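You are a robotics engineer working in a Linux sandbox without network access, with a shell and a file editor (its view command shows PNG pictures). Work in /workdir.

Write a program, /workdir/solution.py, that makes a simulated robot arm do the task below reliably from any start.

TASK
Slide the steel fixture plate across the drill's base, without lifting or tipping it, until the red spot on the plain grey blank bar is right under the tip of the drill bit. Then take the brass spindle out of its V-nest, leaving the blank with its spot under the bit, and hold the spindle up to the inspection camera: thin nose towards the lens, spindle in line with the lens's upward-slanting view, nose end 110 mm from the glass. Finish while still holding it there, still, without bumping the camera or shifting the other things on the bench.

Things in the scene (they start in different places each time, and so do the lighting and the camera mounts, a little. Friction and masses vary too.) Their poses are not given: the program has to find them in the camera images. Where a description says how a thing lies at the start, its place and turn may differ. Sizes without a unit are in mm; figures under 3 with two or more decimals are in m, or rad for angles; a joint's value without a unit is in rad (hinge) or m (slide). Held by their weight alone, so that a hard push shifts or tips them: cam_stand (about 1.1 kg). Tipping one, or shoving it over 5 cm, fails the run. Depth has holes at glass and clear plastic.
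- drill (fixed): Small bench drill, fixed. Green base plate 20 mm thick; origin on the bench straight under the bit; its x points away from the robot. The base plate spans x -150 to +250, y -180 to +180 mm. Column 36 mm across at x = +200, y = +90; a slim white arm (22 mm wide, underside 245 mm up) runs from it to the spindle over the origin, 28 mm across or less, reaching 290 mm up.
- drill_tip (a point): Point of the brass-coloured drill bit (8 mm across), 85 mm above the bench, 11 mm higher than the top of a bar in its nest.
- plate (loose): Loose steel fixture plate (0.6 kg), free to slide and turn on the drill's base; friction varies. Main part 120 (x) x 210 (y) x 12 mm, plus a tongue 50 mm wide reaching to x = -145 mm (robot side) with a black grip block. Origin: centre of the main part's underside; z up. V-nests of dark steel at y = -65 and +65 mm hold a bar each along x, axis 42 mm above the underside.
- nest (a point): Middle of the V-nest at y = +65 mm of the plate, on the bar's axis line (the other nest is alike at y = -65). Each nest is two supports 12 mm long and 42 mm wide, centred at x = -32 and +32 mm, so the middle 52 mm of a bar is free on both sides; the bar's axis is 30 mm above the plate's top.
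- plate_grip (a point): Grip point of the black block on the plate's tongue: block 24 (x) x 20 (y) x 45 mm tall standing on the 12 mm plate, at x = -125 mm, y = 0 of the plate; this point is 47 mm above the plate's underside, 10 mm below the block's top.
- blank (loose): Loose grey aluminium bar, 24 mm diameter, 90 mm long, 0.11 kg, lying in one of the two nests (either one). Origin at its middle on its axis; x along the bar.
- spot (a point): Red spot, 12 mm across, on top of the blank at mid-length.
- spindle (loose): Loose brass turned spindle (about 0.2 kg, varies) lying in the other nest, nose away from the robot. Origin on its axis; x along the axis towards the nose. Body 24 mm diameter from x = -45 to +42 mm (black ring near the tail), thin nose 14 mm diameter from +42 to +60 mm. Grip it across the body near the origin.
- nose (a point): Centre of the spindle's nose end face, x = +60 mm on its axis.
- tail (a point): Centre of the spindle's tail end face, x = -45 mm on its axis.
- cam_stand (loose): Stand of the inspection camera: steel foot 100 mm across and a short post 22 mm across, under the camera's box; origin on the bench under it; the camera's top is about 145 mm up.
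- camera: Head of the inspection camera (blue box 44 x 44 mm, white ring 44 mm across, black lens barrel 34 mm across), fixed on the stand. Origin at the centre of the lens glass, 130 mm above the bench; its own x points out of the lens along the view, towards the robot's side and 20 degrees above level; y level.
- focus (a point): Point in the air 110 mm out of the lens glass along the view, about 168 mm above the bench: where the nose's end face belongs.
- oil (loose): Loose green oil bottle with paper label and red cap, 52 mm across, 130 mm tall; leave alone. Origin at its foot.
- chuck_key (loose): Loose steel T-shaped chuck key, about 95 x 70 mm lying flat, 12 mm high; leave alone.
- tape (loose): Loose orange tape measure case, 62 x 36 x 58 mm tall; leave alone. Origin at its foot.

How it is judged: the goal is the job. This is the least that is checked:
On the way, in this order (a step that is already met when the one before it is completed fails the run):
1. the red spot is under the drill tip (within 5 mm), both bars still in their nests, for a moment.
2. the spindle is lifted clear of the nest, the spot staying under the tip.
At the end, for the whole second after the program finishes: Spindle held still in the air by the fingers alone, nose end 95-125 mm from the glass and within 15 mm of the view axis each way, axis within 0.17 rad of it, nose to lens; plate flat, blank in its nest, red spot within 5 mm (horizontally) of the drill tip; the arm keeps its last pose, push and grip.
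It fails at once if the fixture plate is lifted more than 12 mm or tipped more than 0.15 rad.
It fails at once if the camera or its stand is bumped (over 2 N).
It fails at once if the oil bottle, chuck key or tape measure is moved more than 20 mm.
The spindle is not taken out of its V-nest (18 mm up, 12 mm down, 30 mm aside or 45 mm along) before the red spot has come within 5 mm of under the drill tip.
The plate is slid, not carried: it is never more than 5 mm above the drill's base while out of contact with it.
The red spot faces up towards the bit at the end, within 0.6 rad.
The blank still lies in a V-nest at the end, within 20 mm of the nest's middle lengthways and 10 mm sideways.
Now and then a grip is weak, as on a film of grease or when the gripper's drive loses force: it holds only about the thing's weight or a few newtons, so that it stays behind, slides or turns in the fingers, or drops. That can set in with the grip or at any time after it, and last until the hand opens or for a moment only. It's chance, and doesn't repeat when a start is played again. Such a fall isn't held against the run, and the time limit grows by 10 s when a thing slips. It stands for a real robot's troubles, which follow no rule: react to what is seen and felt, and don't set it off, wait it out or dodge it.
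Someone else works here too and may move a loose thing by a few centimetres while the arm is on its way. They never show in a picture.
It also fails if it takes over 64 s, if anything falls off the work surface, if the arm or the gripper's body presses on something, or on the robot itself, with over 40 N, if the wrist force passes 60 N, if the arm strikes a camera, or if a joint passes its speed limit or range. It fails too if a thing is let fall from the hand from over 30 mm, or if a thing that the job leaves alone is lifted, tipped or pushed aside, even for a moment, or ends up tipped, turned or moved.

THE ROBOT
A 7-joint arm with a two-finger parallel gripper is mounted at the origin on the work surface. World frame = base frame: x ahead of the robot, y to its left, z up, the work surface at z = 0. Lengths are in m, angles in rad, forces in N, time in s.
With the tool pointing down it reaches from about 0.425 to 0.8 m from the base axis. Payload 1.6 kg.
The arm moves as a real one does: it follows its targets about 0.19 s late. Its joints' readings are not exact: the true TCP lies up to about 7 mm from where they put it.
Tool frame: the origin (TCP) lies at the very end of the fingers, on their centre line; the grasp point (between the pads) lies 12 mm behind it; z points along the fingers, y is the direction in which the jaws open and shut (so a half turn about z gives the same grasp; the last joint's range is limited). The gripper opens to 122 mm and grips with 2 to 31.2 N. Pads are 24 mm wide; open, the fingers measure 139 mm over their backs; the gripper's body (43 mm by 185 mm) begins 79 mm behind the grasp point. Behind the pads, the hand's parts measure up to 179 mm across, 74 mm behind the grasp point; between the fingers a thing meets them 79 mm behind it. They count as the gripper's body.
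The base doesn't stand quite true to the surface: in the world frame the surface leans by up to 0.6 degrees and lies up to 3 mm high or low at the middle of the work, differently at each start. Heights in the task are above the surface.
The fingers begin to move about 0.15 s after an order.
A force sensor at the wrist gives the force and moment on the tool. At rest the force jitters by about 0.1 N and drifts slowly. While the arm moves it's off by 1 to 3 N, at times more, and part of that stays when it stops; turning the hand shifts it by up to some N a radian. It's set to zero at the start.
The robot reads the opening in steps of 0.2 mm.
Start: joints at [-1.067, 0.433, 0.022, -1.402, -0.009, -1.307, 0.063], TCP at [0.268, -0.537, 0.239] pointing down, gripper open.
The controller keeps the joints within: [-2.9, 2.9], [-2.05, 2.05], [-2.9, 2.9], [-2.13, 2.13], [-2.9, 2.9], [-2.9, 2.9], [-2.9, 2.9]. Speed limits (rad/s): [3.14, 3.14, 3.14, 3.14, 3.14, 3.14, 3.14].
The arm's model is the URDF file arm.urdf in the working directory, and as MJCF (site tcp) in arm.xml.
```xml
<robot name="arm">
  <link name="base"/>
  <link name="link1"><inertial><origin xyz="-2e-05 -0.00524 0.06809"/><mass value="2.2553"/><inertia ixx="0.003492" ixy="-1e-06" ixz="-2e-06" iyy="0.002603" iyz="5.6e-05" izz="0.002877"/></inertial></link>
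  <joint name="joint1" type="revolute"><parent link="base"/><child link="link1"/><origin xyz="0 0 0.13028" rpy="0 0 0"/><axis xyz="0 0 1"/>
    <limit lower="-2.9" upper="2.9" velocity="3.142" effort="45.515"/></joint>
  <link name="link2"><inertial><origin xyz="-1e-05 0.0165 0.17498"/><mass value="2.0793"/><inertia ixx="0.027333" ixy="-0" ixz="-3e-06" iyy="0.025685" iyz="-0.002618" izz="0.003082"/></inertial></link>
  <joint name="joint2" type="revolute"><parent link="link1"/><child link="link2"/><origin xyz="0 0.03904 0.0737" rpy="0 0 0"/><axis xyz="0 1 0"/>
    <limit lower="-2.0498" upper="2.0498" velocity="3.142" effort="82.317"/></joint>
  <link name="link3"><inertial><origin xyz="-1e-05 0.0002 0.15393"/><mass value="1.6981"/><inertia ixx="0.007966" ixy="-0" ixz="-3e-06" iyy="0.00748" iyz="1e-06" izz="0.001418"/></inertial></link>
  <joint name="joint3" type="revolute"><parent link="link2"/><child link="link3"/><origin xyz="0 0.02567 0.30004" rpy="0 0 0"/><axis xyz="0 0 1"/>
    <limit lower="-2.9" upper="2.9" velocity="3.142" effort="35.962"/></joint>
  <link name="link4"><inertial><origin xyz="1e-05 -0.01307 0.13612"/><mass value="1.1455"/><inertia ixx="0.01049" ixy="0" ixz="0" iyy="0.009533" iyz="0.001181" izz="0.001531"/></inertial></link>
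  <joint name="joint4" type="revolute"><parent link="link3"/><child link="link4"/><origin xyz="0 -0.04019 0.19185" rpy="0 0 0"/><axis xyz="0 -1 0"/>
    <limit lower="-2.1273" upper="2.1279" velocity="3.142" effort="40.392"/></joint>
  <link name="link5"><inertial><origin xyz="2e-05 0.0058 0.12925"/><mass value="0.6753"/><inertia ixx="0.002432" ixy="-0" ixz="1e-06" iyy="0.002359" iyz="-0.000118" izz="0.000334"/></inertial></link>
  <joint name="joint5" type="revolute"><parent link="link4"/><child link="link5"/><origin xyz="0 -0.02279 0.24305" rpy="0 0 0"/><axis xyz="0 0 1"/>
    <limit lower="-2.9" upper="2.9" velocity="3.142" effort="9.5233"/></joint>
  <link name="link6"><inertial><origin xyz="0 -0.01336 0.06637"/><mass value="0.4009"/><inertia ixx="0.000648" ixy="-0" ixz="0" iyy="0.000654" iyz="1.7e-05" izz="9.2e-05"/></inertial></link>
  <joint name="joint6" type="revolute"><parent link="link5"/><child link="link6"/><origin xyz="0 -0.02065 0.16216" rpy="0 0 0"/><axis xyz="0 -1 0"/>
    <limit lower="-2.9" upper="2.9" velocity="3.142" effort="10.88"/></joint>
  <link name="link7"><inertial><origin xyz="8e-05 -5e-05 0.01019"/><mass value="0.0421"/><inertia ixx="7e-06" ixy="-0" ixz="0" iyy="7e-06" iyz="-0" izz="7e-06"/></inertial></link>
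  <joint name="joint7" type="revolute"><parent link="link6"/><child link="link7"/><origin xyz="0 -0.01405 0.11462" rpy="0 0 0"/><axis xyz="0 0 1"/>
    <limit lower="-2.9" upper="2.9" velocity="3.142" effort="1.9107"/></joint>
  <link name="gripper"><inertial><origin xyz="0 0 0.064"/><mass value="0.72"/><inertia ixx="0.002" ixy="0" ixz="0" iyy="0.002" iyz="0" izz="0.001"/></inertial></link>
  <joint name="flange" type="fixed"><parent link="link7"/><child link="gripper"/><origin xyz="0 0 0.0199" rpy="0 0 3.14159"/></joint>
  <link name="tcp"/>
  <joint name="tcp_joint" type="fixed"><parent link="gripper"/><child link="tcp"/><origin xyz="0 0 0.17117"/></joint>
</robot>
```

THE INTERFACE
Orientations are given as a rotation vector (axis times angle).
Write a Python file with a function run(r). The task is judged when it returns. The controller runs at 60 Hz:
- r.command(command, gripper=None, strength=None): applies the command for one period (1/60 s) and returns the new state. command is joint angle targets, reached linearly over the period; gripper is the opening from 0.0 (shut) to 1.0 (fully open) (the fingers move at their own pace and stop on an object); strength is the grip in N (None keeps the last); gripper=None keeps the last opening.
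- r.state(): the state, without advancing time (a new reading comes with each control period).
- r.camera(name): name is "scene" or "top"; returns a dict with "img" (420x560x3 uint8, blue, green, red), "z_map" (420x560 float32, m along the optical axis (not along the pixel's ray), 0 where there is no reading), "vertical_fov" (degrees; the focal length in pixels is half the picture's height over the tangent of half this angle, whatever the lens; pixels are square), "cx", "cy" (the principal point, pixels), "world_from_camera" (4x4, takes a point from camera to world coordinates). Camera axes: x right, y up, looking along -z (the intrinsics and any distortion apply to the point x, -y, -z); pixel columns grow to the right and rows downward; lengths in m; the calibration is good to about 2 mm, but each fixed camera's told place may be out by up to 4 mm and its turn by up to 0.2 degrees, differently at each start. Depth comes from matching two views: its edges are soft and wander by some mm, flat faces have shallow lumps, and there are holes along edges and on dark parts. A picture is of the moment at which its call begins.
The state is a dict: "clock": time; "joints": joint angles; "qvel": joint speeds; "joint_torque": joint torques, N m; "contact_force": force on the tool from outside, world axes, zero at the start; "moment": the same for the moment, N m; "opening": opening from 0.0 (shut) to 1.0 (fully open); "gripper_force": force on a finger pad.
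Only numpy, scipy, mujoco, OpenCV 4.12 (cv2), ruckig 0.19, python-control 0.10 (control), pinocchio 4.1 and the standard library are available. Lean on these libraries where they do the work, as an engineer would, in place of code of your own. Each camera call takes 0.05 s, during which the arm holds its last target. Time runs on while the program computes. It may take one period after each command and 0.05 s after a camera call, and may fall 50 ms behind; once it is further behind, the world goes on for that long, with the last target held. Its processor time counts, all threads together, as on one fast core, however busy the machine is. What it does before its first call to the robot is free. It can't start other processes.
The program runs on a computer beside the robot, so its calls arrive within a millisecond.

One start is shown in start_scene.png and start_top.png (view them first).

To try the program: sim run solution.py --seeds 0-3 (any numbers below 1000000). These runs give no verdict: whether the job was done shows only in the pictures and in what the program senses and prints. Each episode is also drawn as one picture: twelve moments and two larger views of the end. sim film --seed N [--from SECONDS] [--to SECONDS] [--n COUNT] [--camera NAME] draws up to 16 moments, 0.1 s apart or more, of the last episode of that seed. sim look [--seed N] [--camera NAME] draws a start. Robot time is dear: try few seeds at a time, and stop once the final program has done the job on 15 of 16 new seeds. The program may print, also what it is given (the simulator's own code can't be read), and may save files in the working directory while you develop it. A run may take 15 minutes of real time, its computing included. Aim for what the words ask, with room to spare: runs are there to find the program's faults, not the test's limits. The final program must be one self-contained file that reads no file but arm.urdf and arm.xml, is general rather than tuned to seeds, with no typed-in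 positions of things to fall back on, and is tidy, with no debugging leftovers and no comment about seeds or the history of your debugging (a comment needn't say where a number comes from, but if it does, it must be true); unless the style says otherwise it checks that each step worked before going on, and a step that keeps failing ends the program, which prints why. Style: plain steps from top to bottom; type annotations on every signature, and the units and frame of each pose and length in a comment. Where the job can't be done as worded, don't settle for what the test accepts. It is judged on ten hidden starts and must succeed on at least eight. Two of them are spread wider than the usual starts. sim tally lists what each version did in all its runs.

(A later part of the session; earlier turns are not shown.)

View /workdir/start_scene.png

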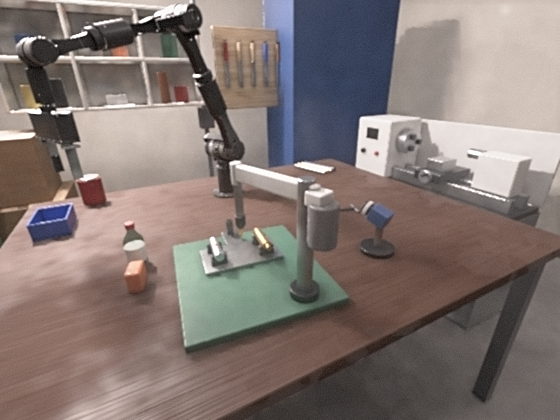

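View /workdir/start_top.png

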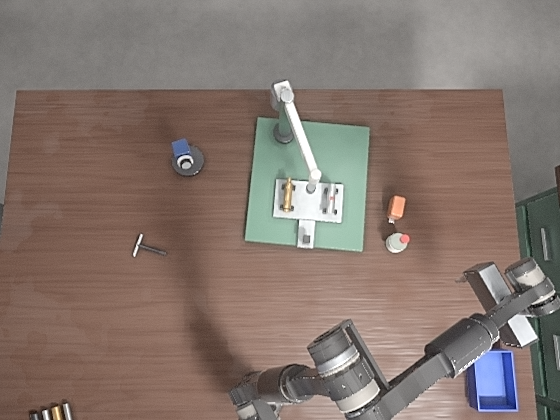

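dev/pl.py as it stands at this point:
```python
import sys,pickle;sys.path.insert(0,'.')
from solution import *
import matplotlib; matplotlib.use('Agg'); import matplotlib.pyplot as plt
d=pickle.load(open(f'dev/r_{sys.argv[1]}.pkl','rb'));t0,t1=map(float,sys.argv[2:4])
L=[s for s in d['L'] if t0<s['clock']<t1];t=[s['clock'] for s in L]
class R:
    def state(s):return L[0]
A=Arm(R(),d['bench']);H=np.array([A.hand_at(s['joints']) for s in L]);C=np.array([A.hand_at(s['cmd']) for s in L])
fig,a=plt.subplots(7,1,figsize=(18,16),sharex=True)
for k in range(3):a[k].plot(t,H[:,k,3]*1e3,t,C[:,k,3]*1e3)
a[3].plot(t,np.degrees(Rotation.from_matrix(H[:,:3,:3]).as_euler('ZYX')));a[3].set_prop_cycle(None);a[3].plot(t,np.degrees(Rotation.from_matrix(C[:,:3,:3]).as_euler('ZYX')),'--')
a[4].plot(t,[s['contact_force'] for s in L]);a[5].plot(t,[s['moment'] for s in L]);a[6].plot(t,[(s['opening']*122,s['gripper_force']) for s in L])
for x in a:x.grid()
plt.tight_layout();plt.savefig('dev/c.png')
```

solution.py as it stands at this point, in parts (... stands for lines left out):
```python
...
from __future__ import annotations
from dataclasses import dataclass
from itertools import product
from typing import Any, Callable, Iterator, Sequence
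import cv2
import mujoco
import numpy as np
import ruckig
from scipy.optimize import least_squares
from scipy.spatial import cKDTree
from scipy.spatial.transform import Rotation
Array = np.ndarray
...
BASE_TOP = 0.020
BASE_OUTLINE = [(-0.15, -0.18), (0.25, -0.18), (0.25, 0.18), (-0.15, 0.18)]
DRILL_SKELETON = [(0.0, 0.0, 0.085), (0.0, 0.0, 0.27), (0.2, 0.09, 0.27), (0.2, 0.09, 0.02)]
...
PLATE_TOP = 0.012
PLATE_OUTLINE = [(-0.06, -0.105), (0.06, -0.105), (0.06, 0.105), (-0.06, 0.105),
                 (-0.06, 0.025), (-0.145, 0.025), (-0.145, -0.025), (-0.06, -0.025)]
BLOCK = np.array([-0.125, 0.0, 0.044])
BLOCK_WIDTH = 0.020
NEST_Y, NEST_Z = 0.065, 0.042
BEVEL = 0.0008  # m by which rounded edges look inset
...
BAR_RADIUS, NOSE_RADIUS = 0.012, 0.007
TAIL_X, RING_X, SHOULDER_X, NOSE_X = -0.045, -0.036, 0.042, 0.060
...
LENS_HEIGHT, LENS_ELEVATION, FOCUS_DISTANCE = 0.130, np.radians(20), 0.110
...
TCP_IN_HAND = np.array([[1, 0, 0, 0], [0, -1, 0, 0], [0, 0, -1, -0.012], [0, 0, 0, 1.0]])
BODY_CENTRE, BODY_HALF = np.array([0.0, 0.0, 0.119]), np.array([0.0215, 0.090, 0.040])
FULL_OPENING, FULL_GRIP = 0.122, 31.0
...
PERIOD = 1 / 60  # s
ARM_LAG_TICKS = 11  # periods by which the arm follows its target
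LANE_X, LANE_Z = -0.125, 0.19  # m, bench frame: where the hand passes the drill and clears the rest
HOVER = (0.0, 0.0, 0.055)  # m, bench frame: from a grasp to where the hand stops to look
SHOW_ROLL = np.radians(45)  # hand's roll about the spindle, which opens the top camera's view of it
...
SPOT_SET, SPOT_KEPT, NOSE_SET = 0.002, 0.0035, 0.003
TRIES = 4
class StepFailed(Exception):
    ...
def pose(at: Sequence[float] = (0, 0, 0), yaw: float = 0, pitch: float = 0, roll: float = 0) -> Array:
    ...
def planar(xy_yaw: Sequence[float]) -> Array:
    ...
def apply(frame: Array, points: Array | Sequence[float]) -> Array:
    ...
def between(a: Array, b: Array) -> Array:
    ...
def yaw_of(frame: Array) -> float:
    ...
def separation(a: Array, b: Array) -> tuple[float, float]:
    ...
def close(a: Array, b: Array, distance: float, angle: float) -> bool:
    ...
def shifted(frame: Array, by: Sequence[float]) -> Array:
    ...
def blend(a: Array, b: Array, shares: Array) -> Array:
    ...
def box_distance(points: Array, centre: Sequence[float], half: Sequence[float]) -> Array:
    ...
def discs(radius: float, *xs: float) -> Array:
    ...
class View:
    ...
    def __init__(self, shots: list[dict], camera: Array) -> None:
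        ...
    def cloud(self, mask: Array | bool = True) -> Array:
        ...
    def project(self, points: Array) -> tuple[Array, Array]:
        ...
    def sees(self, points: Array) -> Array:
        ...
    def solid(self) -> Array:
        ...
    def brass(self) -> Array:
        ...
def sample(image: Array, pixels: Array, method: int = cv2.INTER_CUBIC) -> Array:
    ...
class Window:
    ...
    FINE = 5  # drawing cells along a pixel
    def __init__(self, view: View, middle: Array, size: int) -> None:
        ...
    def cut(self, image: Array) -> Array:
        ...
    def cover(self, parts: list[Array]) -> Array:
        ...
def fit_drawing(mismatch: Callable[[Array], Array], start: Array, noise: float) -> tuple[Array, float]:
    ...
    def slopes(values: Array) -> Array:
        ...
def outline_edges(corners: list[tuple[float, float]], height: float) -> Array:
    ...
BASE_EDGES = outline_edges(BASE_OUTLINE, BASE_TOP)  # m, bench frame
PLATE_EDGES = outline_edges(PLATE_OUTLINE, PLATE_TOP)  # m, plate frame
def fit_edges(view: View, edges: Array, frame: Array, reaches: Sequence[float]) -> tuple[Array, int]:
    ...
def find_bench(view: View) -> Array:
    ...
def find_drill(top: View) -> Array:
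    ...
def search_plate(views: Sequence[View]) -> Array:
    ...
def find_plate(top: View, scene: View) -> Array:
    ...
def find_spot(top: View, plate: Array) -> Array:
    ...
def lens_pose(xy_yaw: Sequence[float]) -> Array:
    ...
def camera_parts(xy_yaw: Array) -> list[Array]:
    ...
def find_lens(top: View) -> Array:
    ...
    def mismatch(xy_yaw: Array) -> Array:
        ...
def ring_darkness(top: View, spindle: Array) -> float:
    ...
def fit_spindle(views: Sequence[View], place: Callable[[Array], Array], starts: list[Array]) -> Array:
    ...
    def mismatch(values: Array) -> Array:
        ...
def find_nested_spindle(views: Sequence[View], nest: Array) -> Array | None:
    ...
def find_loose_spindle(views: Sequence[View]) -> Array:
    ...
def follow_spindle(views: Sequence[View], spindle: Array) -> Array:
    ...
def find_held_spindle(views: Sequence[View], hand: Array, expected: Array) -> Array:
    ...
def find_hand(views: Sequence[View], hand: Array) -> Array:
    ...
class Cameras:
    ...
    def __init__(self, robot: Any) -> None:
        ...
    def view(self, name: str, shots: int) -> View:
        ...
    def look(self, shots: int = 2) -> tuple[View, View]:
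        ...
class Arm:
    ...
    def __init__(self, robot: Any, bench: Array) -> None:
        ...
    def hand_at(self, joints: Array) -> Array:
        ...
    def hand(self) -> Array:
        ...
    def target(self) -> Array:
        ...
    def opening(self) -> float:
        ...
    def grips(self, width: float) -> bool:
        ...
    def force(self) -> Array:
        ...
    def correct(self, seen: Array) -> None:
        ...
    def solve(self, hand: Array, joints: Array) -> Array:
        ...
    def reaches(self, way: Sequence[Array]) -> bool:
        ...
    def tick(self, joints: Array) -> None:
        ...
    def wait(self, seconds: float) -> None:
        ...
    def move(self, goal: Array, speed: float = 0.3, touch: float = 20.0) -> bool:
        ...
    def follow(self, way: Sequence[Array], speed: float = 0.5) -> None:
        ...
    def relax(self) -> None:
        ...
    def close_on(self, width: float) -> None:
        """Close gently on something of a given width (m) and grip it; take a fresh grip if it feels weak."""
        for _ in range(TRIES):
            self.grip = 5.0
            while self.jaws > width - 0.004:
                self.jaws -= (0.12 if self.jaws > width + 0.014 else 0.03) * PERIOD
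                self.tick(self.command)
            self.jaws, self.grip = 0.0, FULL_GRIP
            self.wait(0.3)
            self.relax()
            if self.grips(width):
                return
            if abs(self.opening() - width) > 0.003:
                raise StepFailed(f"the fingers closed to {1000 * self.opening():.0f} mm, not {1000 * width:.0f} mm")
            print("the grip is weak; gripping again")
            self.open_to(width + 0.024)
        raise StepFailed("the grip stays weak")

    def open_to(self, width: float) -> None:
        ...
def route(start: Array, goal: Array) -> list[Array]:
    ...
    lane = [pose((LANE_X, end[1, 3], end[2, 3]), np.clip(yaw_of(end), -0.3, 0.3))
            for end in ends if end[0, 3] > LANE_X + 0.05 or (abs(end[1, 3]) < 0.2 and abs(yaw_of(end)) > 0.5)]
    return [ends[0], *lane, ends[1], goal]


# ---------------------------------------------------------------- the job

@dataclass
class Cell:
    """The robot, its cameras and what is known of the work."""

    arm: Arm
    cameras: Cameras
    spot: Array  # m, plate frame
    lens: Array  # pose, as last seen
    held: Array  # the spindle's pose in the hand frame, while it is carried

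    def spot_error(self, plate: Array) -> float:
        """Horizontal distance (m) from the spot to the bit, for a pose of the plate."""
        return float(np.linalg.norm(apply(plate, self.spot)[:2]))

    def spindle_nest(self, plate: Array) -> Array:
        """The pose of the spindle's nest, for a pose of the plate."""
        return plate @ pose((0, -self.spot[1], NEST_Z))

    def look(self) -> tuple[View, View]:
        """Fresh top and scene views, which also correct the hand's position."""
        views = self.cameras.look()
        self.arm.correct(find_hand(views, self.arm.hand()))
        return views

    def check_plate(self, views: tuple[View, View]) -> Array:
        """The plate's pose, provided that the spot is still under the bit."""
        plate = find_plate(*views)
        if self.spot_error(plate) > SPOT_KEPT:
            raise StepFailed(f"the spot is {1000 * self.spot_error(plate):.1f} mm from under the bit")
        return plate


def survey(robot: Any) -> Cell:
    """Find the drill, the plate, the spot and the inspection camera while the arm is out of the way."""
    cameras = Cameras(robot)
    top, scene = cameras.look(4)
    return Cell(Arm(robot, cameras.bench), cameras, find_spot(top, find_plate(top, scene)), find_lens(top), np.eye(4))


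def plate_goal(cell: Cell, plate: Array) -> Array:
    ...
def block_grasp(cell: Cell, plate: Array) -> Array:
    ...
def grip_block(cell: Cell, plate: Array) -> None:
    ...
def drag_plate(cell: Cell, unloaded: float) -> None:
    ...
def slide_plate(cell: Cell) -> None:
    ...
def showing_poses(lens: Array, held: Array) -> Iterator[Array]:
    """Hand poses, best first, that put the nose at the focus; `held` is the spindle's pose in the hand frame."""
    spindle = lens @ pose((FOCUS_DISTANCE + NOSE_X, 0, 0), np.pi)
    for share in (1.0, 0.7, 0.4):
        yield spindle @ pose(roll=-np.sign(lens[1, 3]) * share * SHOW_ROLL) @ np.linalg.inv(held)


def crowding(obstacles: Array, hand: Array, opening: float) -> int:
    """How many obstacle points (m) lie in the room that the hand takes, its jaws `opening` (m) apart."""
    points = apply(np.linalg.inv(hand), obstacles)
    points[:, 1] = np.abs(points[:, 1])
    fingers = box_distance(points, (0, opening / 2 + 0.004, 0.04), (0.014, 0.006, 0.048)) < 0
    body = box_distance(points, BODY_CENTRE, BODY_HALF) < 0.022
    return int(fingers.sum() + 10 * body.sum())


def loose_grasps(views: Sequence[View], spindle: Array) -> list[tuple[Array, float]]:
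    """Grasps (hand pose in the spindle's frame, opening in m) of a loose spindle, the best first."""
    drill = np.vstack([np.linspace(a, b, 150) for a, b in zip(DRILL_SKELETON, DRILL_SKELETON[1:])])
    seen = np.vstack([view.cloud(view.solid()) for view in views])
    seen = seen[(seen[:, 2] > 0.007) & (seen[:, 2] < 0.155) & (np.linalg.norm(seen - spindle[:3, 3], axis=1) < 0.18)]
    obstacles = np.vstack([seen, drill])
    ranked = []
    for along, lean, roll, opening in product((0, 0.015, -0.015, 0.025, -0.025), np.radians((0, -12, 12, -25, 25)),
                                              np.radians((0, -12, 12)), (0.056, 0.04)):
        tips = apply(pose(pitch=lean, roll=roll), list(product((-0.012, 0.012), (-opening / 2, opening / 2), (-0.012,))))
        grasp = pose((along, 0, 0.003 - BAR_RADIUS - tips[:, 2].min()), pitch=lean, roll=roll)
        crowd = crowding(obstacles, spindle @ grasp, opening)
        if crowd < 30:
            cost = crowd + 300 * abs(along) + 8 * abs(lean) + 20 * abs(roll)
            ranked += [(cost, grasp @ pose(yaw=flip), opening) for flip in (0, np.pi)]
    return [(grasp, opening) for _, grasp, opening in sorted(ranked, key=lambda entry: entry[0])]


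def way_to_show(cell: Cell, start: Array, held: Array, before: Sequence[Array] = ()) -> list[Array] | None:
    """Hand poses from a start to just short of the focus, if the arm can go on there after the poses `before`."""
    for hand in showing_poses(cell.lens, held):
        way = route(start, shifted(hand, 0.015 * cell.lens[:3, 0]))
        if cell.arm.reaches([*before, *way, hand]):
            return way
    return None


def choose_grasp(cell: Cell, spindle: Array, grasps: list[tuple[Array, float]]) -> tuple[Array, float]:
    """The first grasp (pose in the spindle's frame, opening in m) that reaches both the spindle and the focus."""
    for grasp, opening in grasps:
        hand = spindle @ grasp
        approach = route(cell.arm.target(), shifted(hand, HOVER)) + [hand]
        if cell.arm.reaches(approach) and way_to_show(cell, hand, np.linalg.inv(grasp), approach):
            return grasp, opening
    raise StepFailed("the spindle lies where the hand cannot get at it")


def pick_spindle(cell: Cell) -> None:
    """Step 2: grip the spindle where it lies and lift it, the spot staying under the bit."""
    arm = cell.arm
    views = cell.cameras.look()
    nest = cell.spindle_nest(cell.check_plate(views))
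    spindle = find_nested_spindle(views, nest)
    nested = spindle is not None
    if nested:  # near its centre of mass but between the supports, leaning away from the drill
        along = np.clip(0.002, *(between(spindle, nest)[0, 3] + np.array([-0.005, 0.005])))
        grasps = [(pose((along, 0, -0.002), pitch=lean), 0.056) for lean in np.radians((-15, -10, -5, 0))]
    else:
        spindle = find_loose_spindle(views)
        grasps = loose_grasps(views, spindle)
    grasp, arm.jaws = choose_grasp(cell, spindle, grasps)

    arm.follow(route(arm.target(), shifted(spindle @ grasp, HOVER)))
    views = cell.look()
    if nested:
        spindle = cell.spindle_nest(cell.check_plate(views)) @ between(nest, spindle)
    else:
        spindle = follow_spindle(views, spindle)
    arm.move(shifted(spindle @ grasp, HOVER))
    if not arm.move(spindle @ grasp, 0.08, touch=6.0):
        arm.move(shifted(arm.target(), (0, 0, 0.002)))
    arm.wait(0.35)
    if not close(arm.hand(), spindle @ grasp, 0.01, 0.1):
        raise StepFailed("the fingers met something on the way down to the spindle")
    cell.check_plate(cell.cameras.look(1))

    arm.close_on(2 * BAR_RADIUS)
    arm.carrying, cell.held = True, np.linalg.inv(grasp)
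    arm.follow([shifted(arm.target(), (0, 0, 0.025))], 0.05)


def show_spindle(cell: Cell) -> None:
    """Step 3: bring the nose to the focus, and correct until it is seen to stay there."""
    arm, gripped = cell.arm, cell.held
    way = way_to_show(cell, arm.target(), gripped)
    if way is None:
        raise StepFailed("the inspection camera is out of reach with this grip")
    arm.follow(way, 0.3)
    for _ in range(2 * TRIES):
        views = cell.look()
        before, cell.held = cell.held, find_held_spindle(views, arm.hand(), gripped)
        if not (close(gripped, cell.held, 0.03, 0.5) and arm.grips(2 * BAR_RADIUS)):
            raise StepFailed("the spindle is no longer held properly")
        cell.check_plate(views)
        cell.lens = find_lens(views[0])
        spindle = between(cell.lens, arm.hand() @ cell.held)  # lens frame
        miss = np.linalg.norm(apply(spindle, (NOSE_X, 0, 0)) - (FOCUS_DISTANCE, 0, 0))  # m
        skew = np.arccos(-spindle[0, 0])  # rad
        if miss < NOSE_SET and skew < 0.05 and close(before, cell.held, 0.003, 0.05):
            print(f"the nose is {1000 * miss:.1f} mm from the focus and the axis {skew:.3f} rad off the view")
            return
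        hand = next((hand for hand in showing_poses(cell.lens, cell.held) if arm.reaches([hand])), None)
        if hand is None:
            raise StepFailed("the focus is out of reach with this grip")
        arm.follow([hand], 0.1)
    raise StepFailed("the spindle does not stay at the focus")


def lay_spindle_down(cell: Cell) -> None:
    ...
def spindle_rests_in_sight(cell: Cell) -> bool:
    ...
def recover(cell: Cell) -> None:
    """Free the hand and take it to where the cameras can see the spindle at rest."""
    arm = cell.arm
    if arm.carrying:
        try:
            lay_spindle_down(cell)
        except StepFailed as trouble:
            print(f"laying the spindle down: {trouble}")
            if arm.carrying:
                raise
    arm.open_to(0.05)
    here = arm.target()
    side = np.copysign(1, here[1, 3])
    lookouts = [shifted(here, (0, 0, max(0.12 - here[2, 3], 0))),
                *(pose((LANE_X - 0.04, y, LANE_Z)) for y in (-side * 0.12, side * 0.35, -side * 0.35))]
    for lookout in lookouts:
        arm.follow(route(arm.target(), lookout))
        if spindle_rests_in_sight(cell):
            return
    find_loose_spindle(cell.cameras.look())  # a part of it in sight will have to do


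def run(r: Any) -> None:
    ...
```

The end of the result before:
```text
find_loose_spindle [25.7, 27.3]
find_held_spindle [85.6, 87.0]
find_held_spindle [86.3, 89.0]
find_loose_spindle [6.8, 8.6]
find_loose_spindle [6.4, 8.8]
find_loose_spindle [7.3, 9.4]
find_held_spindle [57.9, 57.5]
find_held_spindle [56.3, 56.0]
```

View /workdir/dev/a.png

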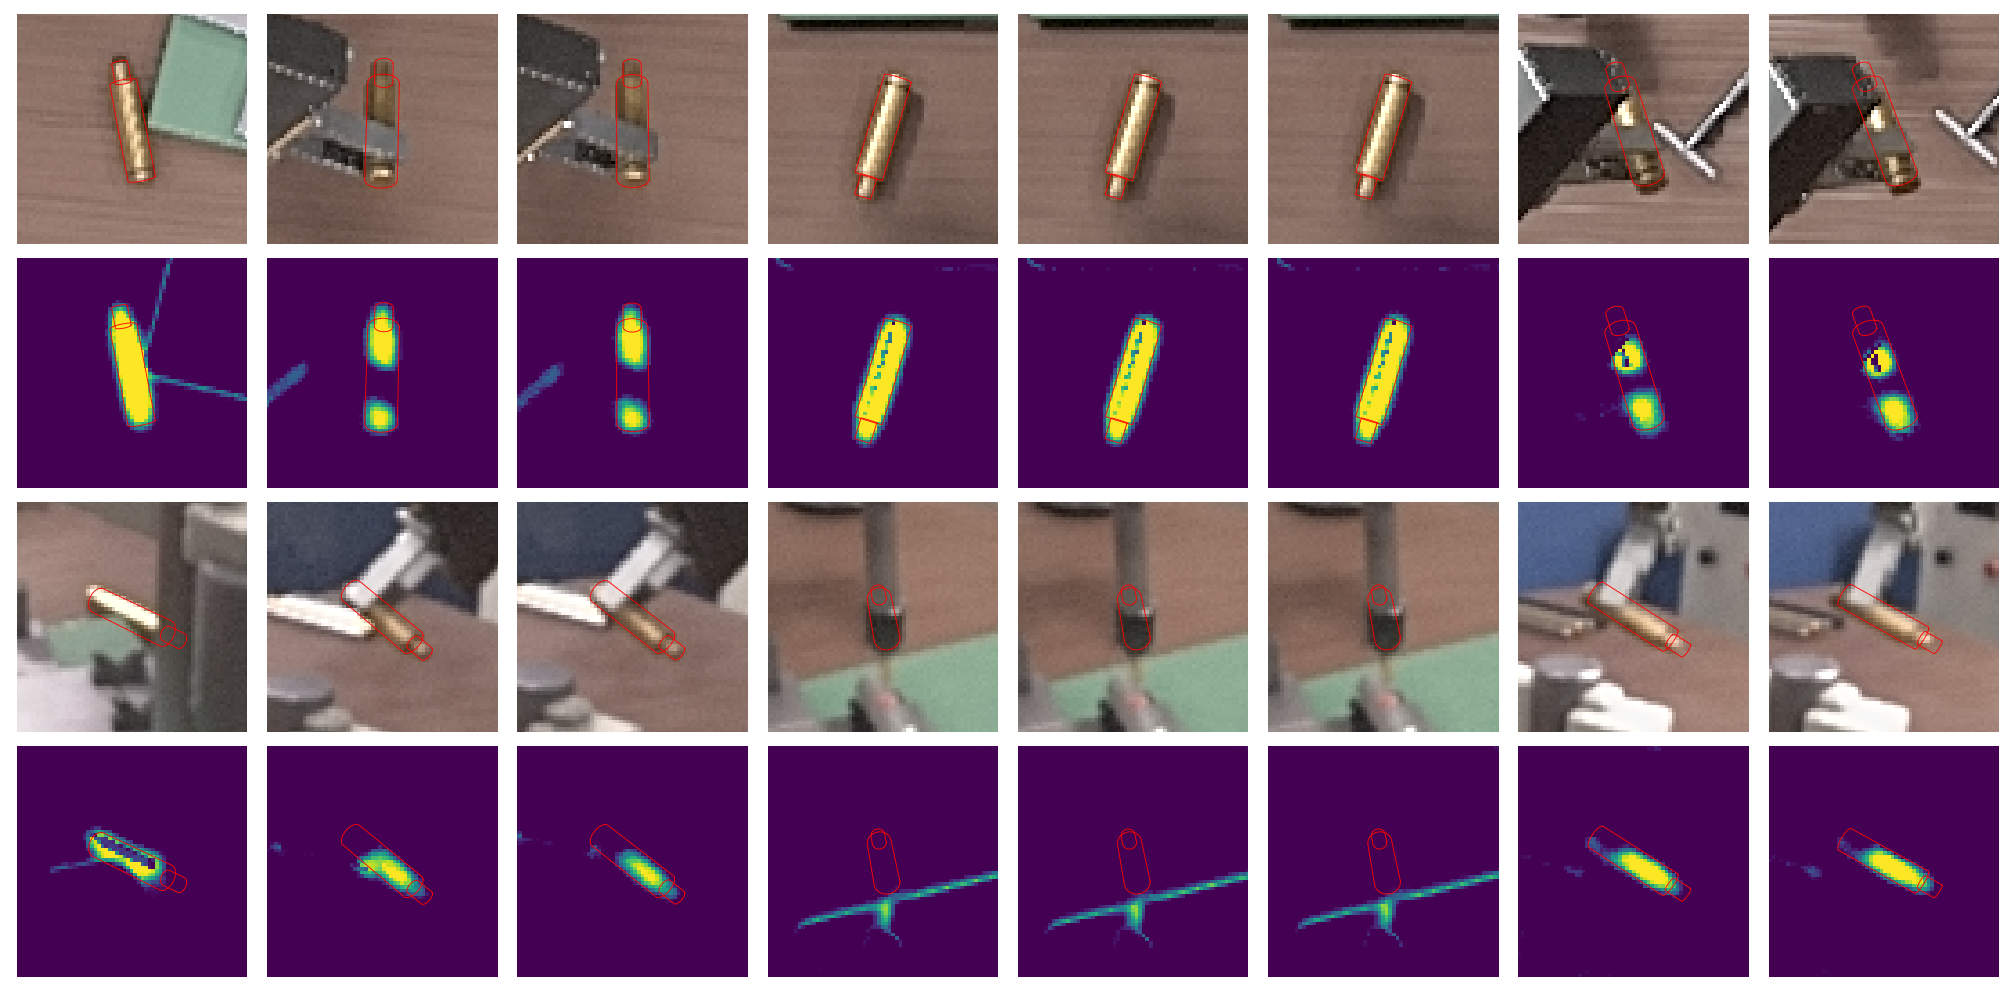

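```bash
cd /workdir; python - <<'E'
s=open('solution.py').read()
def rep(a,b):
    global s
    assert s.count(a)==1,a;s=s.replace(a,b)
def between_(a,b,new):
    global s
    i=s.index(a);j=s.index(b,i) if b else len(s);s=s[:i]+new+s[j:]
rep("def survey(",'''@dataclass
class Grasp:
    """A way to grip the spindle."""

    hand: Array  # pose in the spindle's frame
    opening: float  # m between the pads on the way down
    by_ends: bool = False  # only good for moving it to where it can be gripped across the body

    def width(self) -> float:
        """The spindle's size (m) between the pads."""
        return NOSE_X - TAIL_X if self.by_ends else 2 * BAR_RADIUS

    def held(self) -> Array:
        """The gripped spindle's pose in the hand frame, its z towards the wrist."""
        spindle = np.linalg.inv(self.hand)
        place = spindle[:3, 3] * (1, self.by_ends, 1)
        return pose(place, yaw_of(spindle), -np.arcsin(spindle[2, 0]))


def survey(''')
between_('def crowding','def way_to_show','''def crowding(obstacles: Array, hand: Array, opening: float) -> int:
    """How many obstacle points (m) lie in the room that the hand takes, its jaws `opening` (m) apart."""
    points = apply(np.linalg.inv(hand), obstacles)
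    points[:, 1] = np.abs(points[:, 1])
    fingers = box_distance(points, (0, opening / 2 + 0.004, 0.04), (0.014, 0.006, 0.048)) < 0
    body = box_distance(points, BODY_CENTRE, BODY_HALF) < 0.022
    return int(fingers.sum() + 10 * body.sum())


def loose_grasps(views: Sequence[View], spindle: Array) -> list[Grasp]:
    """The grasps of a loose spindle that leave room for the hand, the best first."""
    drill = np.vstack([np.linspace(a, b, 150) for a, b in zip(DRILL_SKELETON, DRILL_SKELETON[1:])])
    seen = np.vstack([view.cloud(view.solid()) for view in views])
    seen = seen[(seen[:, 2] > 0.007) & (seen[:, 2] < 0.155) & (np.linalg.norm(seen - spindle[:3, 3], axis=1) < 0.18)]
    obstacles = np.vstack([seen, drill])
    options = []  # place (m, spindle frame), lean and roll (rad), turn (rad), opening (m)
    for lean, roll in product(np.radians((0, -12, 12, -25, 25)), np.radians((0, -12, 12))):
        options += [((x, 0), lean, roll, 0, opening) for x in (0, 0.015, -0.015, 0.025, -0.025) for opening in (0.056, 0.04)]
    options += [(((TAIL_X + NOSE_X) / 2, y), 0, roll, np.pi / 2, FULL_OPENING)
                for y in (0, 0.006, -0.006) for roll in np.radians((0, -15, 15))]
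    ranked = []
    for place, lean, roll, turn, opening in options:
        turned = pose(pitch=lean, roll=roll) @ pose(yaw=turn)
        tips = apply(turned, list(product((-0.012, 0.012), (-opening / 2, opening / 2), (TCP_IN_HAND[2, 3],))))
        rise = 0.002 - BAR_RADIUS - tips[:, 2].min()  # m that keep the fingertips off the surface
        hand = shifted(turned, (*place, rise))
        crowd = crowding(obstacles, spindle @ hand, opening)
        if crowd < 25 and rise < 0.01:
            cost = crowd + 300 * np.linalg.norm(place) + 1200 * rise + 20 * turn
            ranked += [(cost, Grasp(hand @ pose(yaw=flip), opening, turn > 0)) for flip in (0, np.pi)]
    return [grasp for _, grasp in sorted(ranked, key=lambda entry: entry[0])]


''')
between_('def choose_grasp','def pick_spindle','''def choose_grasp(cell: Cell, spindle: Array, grasps: list[Grasp]) -> Grasp:
    """The first grasp with which the arm reaches the spindle and then the focus."""
    for grasp in grasps:
        hand = spindle @ grasp.hand
        approach = route(cell.arm.target(), shifted(hand, HOVER)) + [hand]
        if cell.arm.reaches(approach) and (grasp.by_ends or way_to_show(cell, hand, grasp.held(), approach)):
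            return grasp
    raise StepFailed("the spindle lies where the hand cannot get at it")


''')
rep("[(pose((along, 0, -0.002), pitch=lean), 0.056) for","[Grasp(pose((along, 0, -0.002), pitch=lean), 0.056) for")
between_("    grasp, arm.jaws = choose_grasp","def show_spindle",'''    grasp = choose_grasp(cell, spindle, grasps)

    arm.jaws = grasp.opening
    arm.follow(route(arm.target(), shifted(spindle @ grasp.hand, HOVER)))
    views = cell.look()
    if nested:
        spindle = cell.spindle_nest(cell.check_plate(views)) @ between(nest, spindle)
    else:
        spindle = follow_spindle(views, spindle)
    hand = spindle @ grasp.hand
    arm.move(shifted(hand, HOVER))
    if not arm.move(hand, 0.08, touch=6.0):
        arm.move(shifted(arm.target(), (0, 0, 0.002)))
    arm.wait(0.35)
    if not close(arm.hand(), hand, 0.01, 0.1):
        raise StepFailed("the fingers met something on the way down to the spindle")
    cell.check_plate(cell.cameras.look(1))

    arm.close_on(grasp.width())
    arm.carrying, cell.held = True, grasp.held()
    arm.follow([shifted(arm.target(), (0, 0, 0.025))], 0.05)
    if grasp.by_ends:
        raise StepFailed("it could only be gripped by its ends, and has to be laid down in the open")


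''')
rep("    arm.open_to(0.05)\n","    arm.open_to(min(max(arm.opening() + 0.02, arm.jaws), FULL_OPENING))\n")
rep("self.open_to(width + 0.024)","self.open_to(min(width + 0.024, FULL_OPENING))")
open('solution.py','w').write(s)
E
cat >> dev/inj.txt <<'E'
def _weak_first(p,a,st={'n':0}):
    st['n']+=1
    if st['n']>st.get('max',2):return
    live={'on':True}
    def hook(g,s):
        if g>0.1:live['on']=False
        return (g,2.0) if live['on'] else (g,s)
    p.hook=hook
def _filter(test):
    global loose_grasps
    f=loose_grasps;st={'n':0}
    def g(v,s):
        st['n']+=1;G=f(v,s);print('grasps',len(G))
        return [x for x in G if test(x)] if st['n']==1 else G
    loose_grasps=g
E
(cat solution.py dev/wrap.txt dev/inj.txt; echo "INJECT['show_spindle']=_drop_at(3.6);_filter(lambda g:g.by_ends)") > dev/w.py; sim run dev/w.py --seeds 1
(cat solution.py dev/wrap.txt dev/inj.txt; echo "INJECT['show_spindle']=_weak_first;_filter(lambda g:g.hand[0,3]<-.02)") > dev/w.py; sim run dev/w.py --seeds 5
```

```text
seed 1: stopped at 64.00 s: out of time (64.0 s, 7.35 s of it while the program computed)
  peaks (forces smoothed over 0.04 s; joint_speed as a share of its limit): {'wrist_N': 27.13, 'joint_speed': 0.54}
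  printed:
    [0.0-1.0] survey (array([ 594.2, -154.1,   -1.7,   -0.4,    0.5,    0.2]), array([  0.3, -65. ,  54. ]))
    [1.3-7.4] grip_block 
    [7.4-13.2] drag_plate 
    the spot is 5.0 mm from under the bit
    [14.0-16.6] grip_block 
    [16.6-20.6] drag_plate 
    the spot is 2.3 mm from under the bit
    [21.5-24.1] grip_block 
    [24.1-26.0] drag_plate 
    the spot is 0.7 mm from under the bit
    [26.9-34.9] pick_spindle 
    [38.4-38.5] find_held_spindle [ 1.4 -0.   1.7  0.  16.5  0. ]
    handling the spindle: the spindle slipped out of the fingers
    [40.4-40.5] find_loose_spindle [-75.4 201.7  12.   12.5   0.    0. ]
    [41.1-41.2] find_loose_spindle [-75.5 201.7  12.7  12.4   0.    0. ]
    [39.2-41.2] recover 
    [41.8-41.9] find_loose_spindle [-75.2 201.9  12.   12.4   0.    0. ]
    grasps 154
    handling the spindle: the fingers met something on the way down to the spindle
    [49.9-50.0] find_loose_spindle [ -54.1  205.9   12.  -173.8    0.     0. ]
    [50.6-50.6] find_loose_spindle [ -59.9  204.2   12.  -176.     0.     0. ]
    [51.2-51.4] find_loose_spindle [ -52.8  205.2   12.  -174.5    0.     0. ]
    [51.9-52.0] find_loose_spindle [ -58.   205.1   12.  -176.2    0.     0. ]
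    [52.6-52.7] find_loose_spindle [ -55.   205.    12.  -175.5    0.     0. ]
    [53.3-53.4] find_loose_spindle [ -54.2  205.4   12.  -174.5    0.     0. ]
    [57.3-57.4] find_loose_spindle [-74.4 201.6  12.3  12.4   0.    0. ]
    [58.0-58.1] find_loose_spindle [-75.2 201.6  12.   12.6   0.    0. ]
    [48.0-58.1] recover 
    [58.7-58.8] find_loose_spindle [-75.2 201.6  12.2  12.2   0.    0. ]
    grasps 146
    tag 5942
seed 1 drawn, picture: /workdir/pics/film_20_1.png
1 run
seed 5: stopped at 64.00 s: out of time (64.0 s, 6.25 s of it while the program computed)
  peaks (forces smoothed over 0.04 s; joint_speed as a share of its limit): {'wrist_N': 5.36, 'joint_speed': 0.36}
  printed:
    [0.0-1.0] survey (array([577.5,  -2.5,   0.9,  -0. ,   0. ,   0.5]), array([ -3.2, -65. ,  54. ]))
    [1.2-7.7] grip_block 
    [7.7-11.0] drag_plate 
    the spot is 0.4 mm from under the bit
    [11.9-19.9] pick_spindle 
    [23.7-23.8] find_held_spindle [-1.1 -0.   3.  -0.  15.3 -0. ]
    handling the spindle: the spindle is no longer held properly
    [23.8-28.7] lay_spindle_down 
    [30.6-30.6] find_loose_spindle [ -82.6 -124.2   32.5   -2.2    0.     0. ]
    [31.2-31.3] find_loose_spindle [ -81.1 -124.1   31.8  177.9    0.     0. ]
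    [34.2-34.3] find_loose_spindle [ -77.  -124.6   32.8   -1.     0.     0. ]
    [34.9-34.9] find_loose_spindle [ -76.7 -124.5   32.1   -1.     0.     0. ]
    [23.8-34.9] recover 
    [35.5-35.6] find_loose_spindle [ -76.9 -124.5   32.6   -1.1    0.     0. ]
    grasps 262
    [35.2-42.5] pick_spindle 
    [45.6-45.8] find_held_spindle [  8.   -0.  -25.2  -0.   68.4  -0. ]
    handling the spindle: the spindle is no longer held properly
    [45.8-52.8] lay_spindle_down 
    [54.7-54.8] find_loose_spindle [ -66.5 -122.7   32.   178.9    0.     0. ]
    [55.4-55.5] find_loose_spindle [ -69.6 -122.5   32.1   -1.6    0.     0. ]
    [56.1-56.2] find_loose_spindle [ -68.2 -121.9   30.7  178.9    0.     0. ]
    [59.1-59.2] find_loose_spindle [ -62.  -123.1   32.7   -0.4    0.     0. ]
    [59.8-59.8] find_loose_spindle [ -61.4 -122.9   31.3   -0.7    0.     0. ]
    [45.8-59.8] recover 
    [60.4-60.5] find_loose_spindle [ -61.9 -123.    32.1   -0.5    0.     0. ]
    grasps 248
    tag 5775
seed 5 drawn, picture: /workdir/pics/film_21_5.png
1 run
```

```bash
cd /workdir; python dev/pl.py 5942 41 49; cp dev/c.png dev/b.png; python dev/pl.py 5942 6.5 26.5; sim film --seed 1 --from 45 --to 49 --n 6 --camera scene
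```

View /workdir/dev/c.png

View /workdir/dev/b.png

```text
picture: /workdir/pics/part_0_1.png
```

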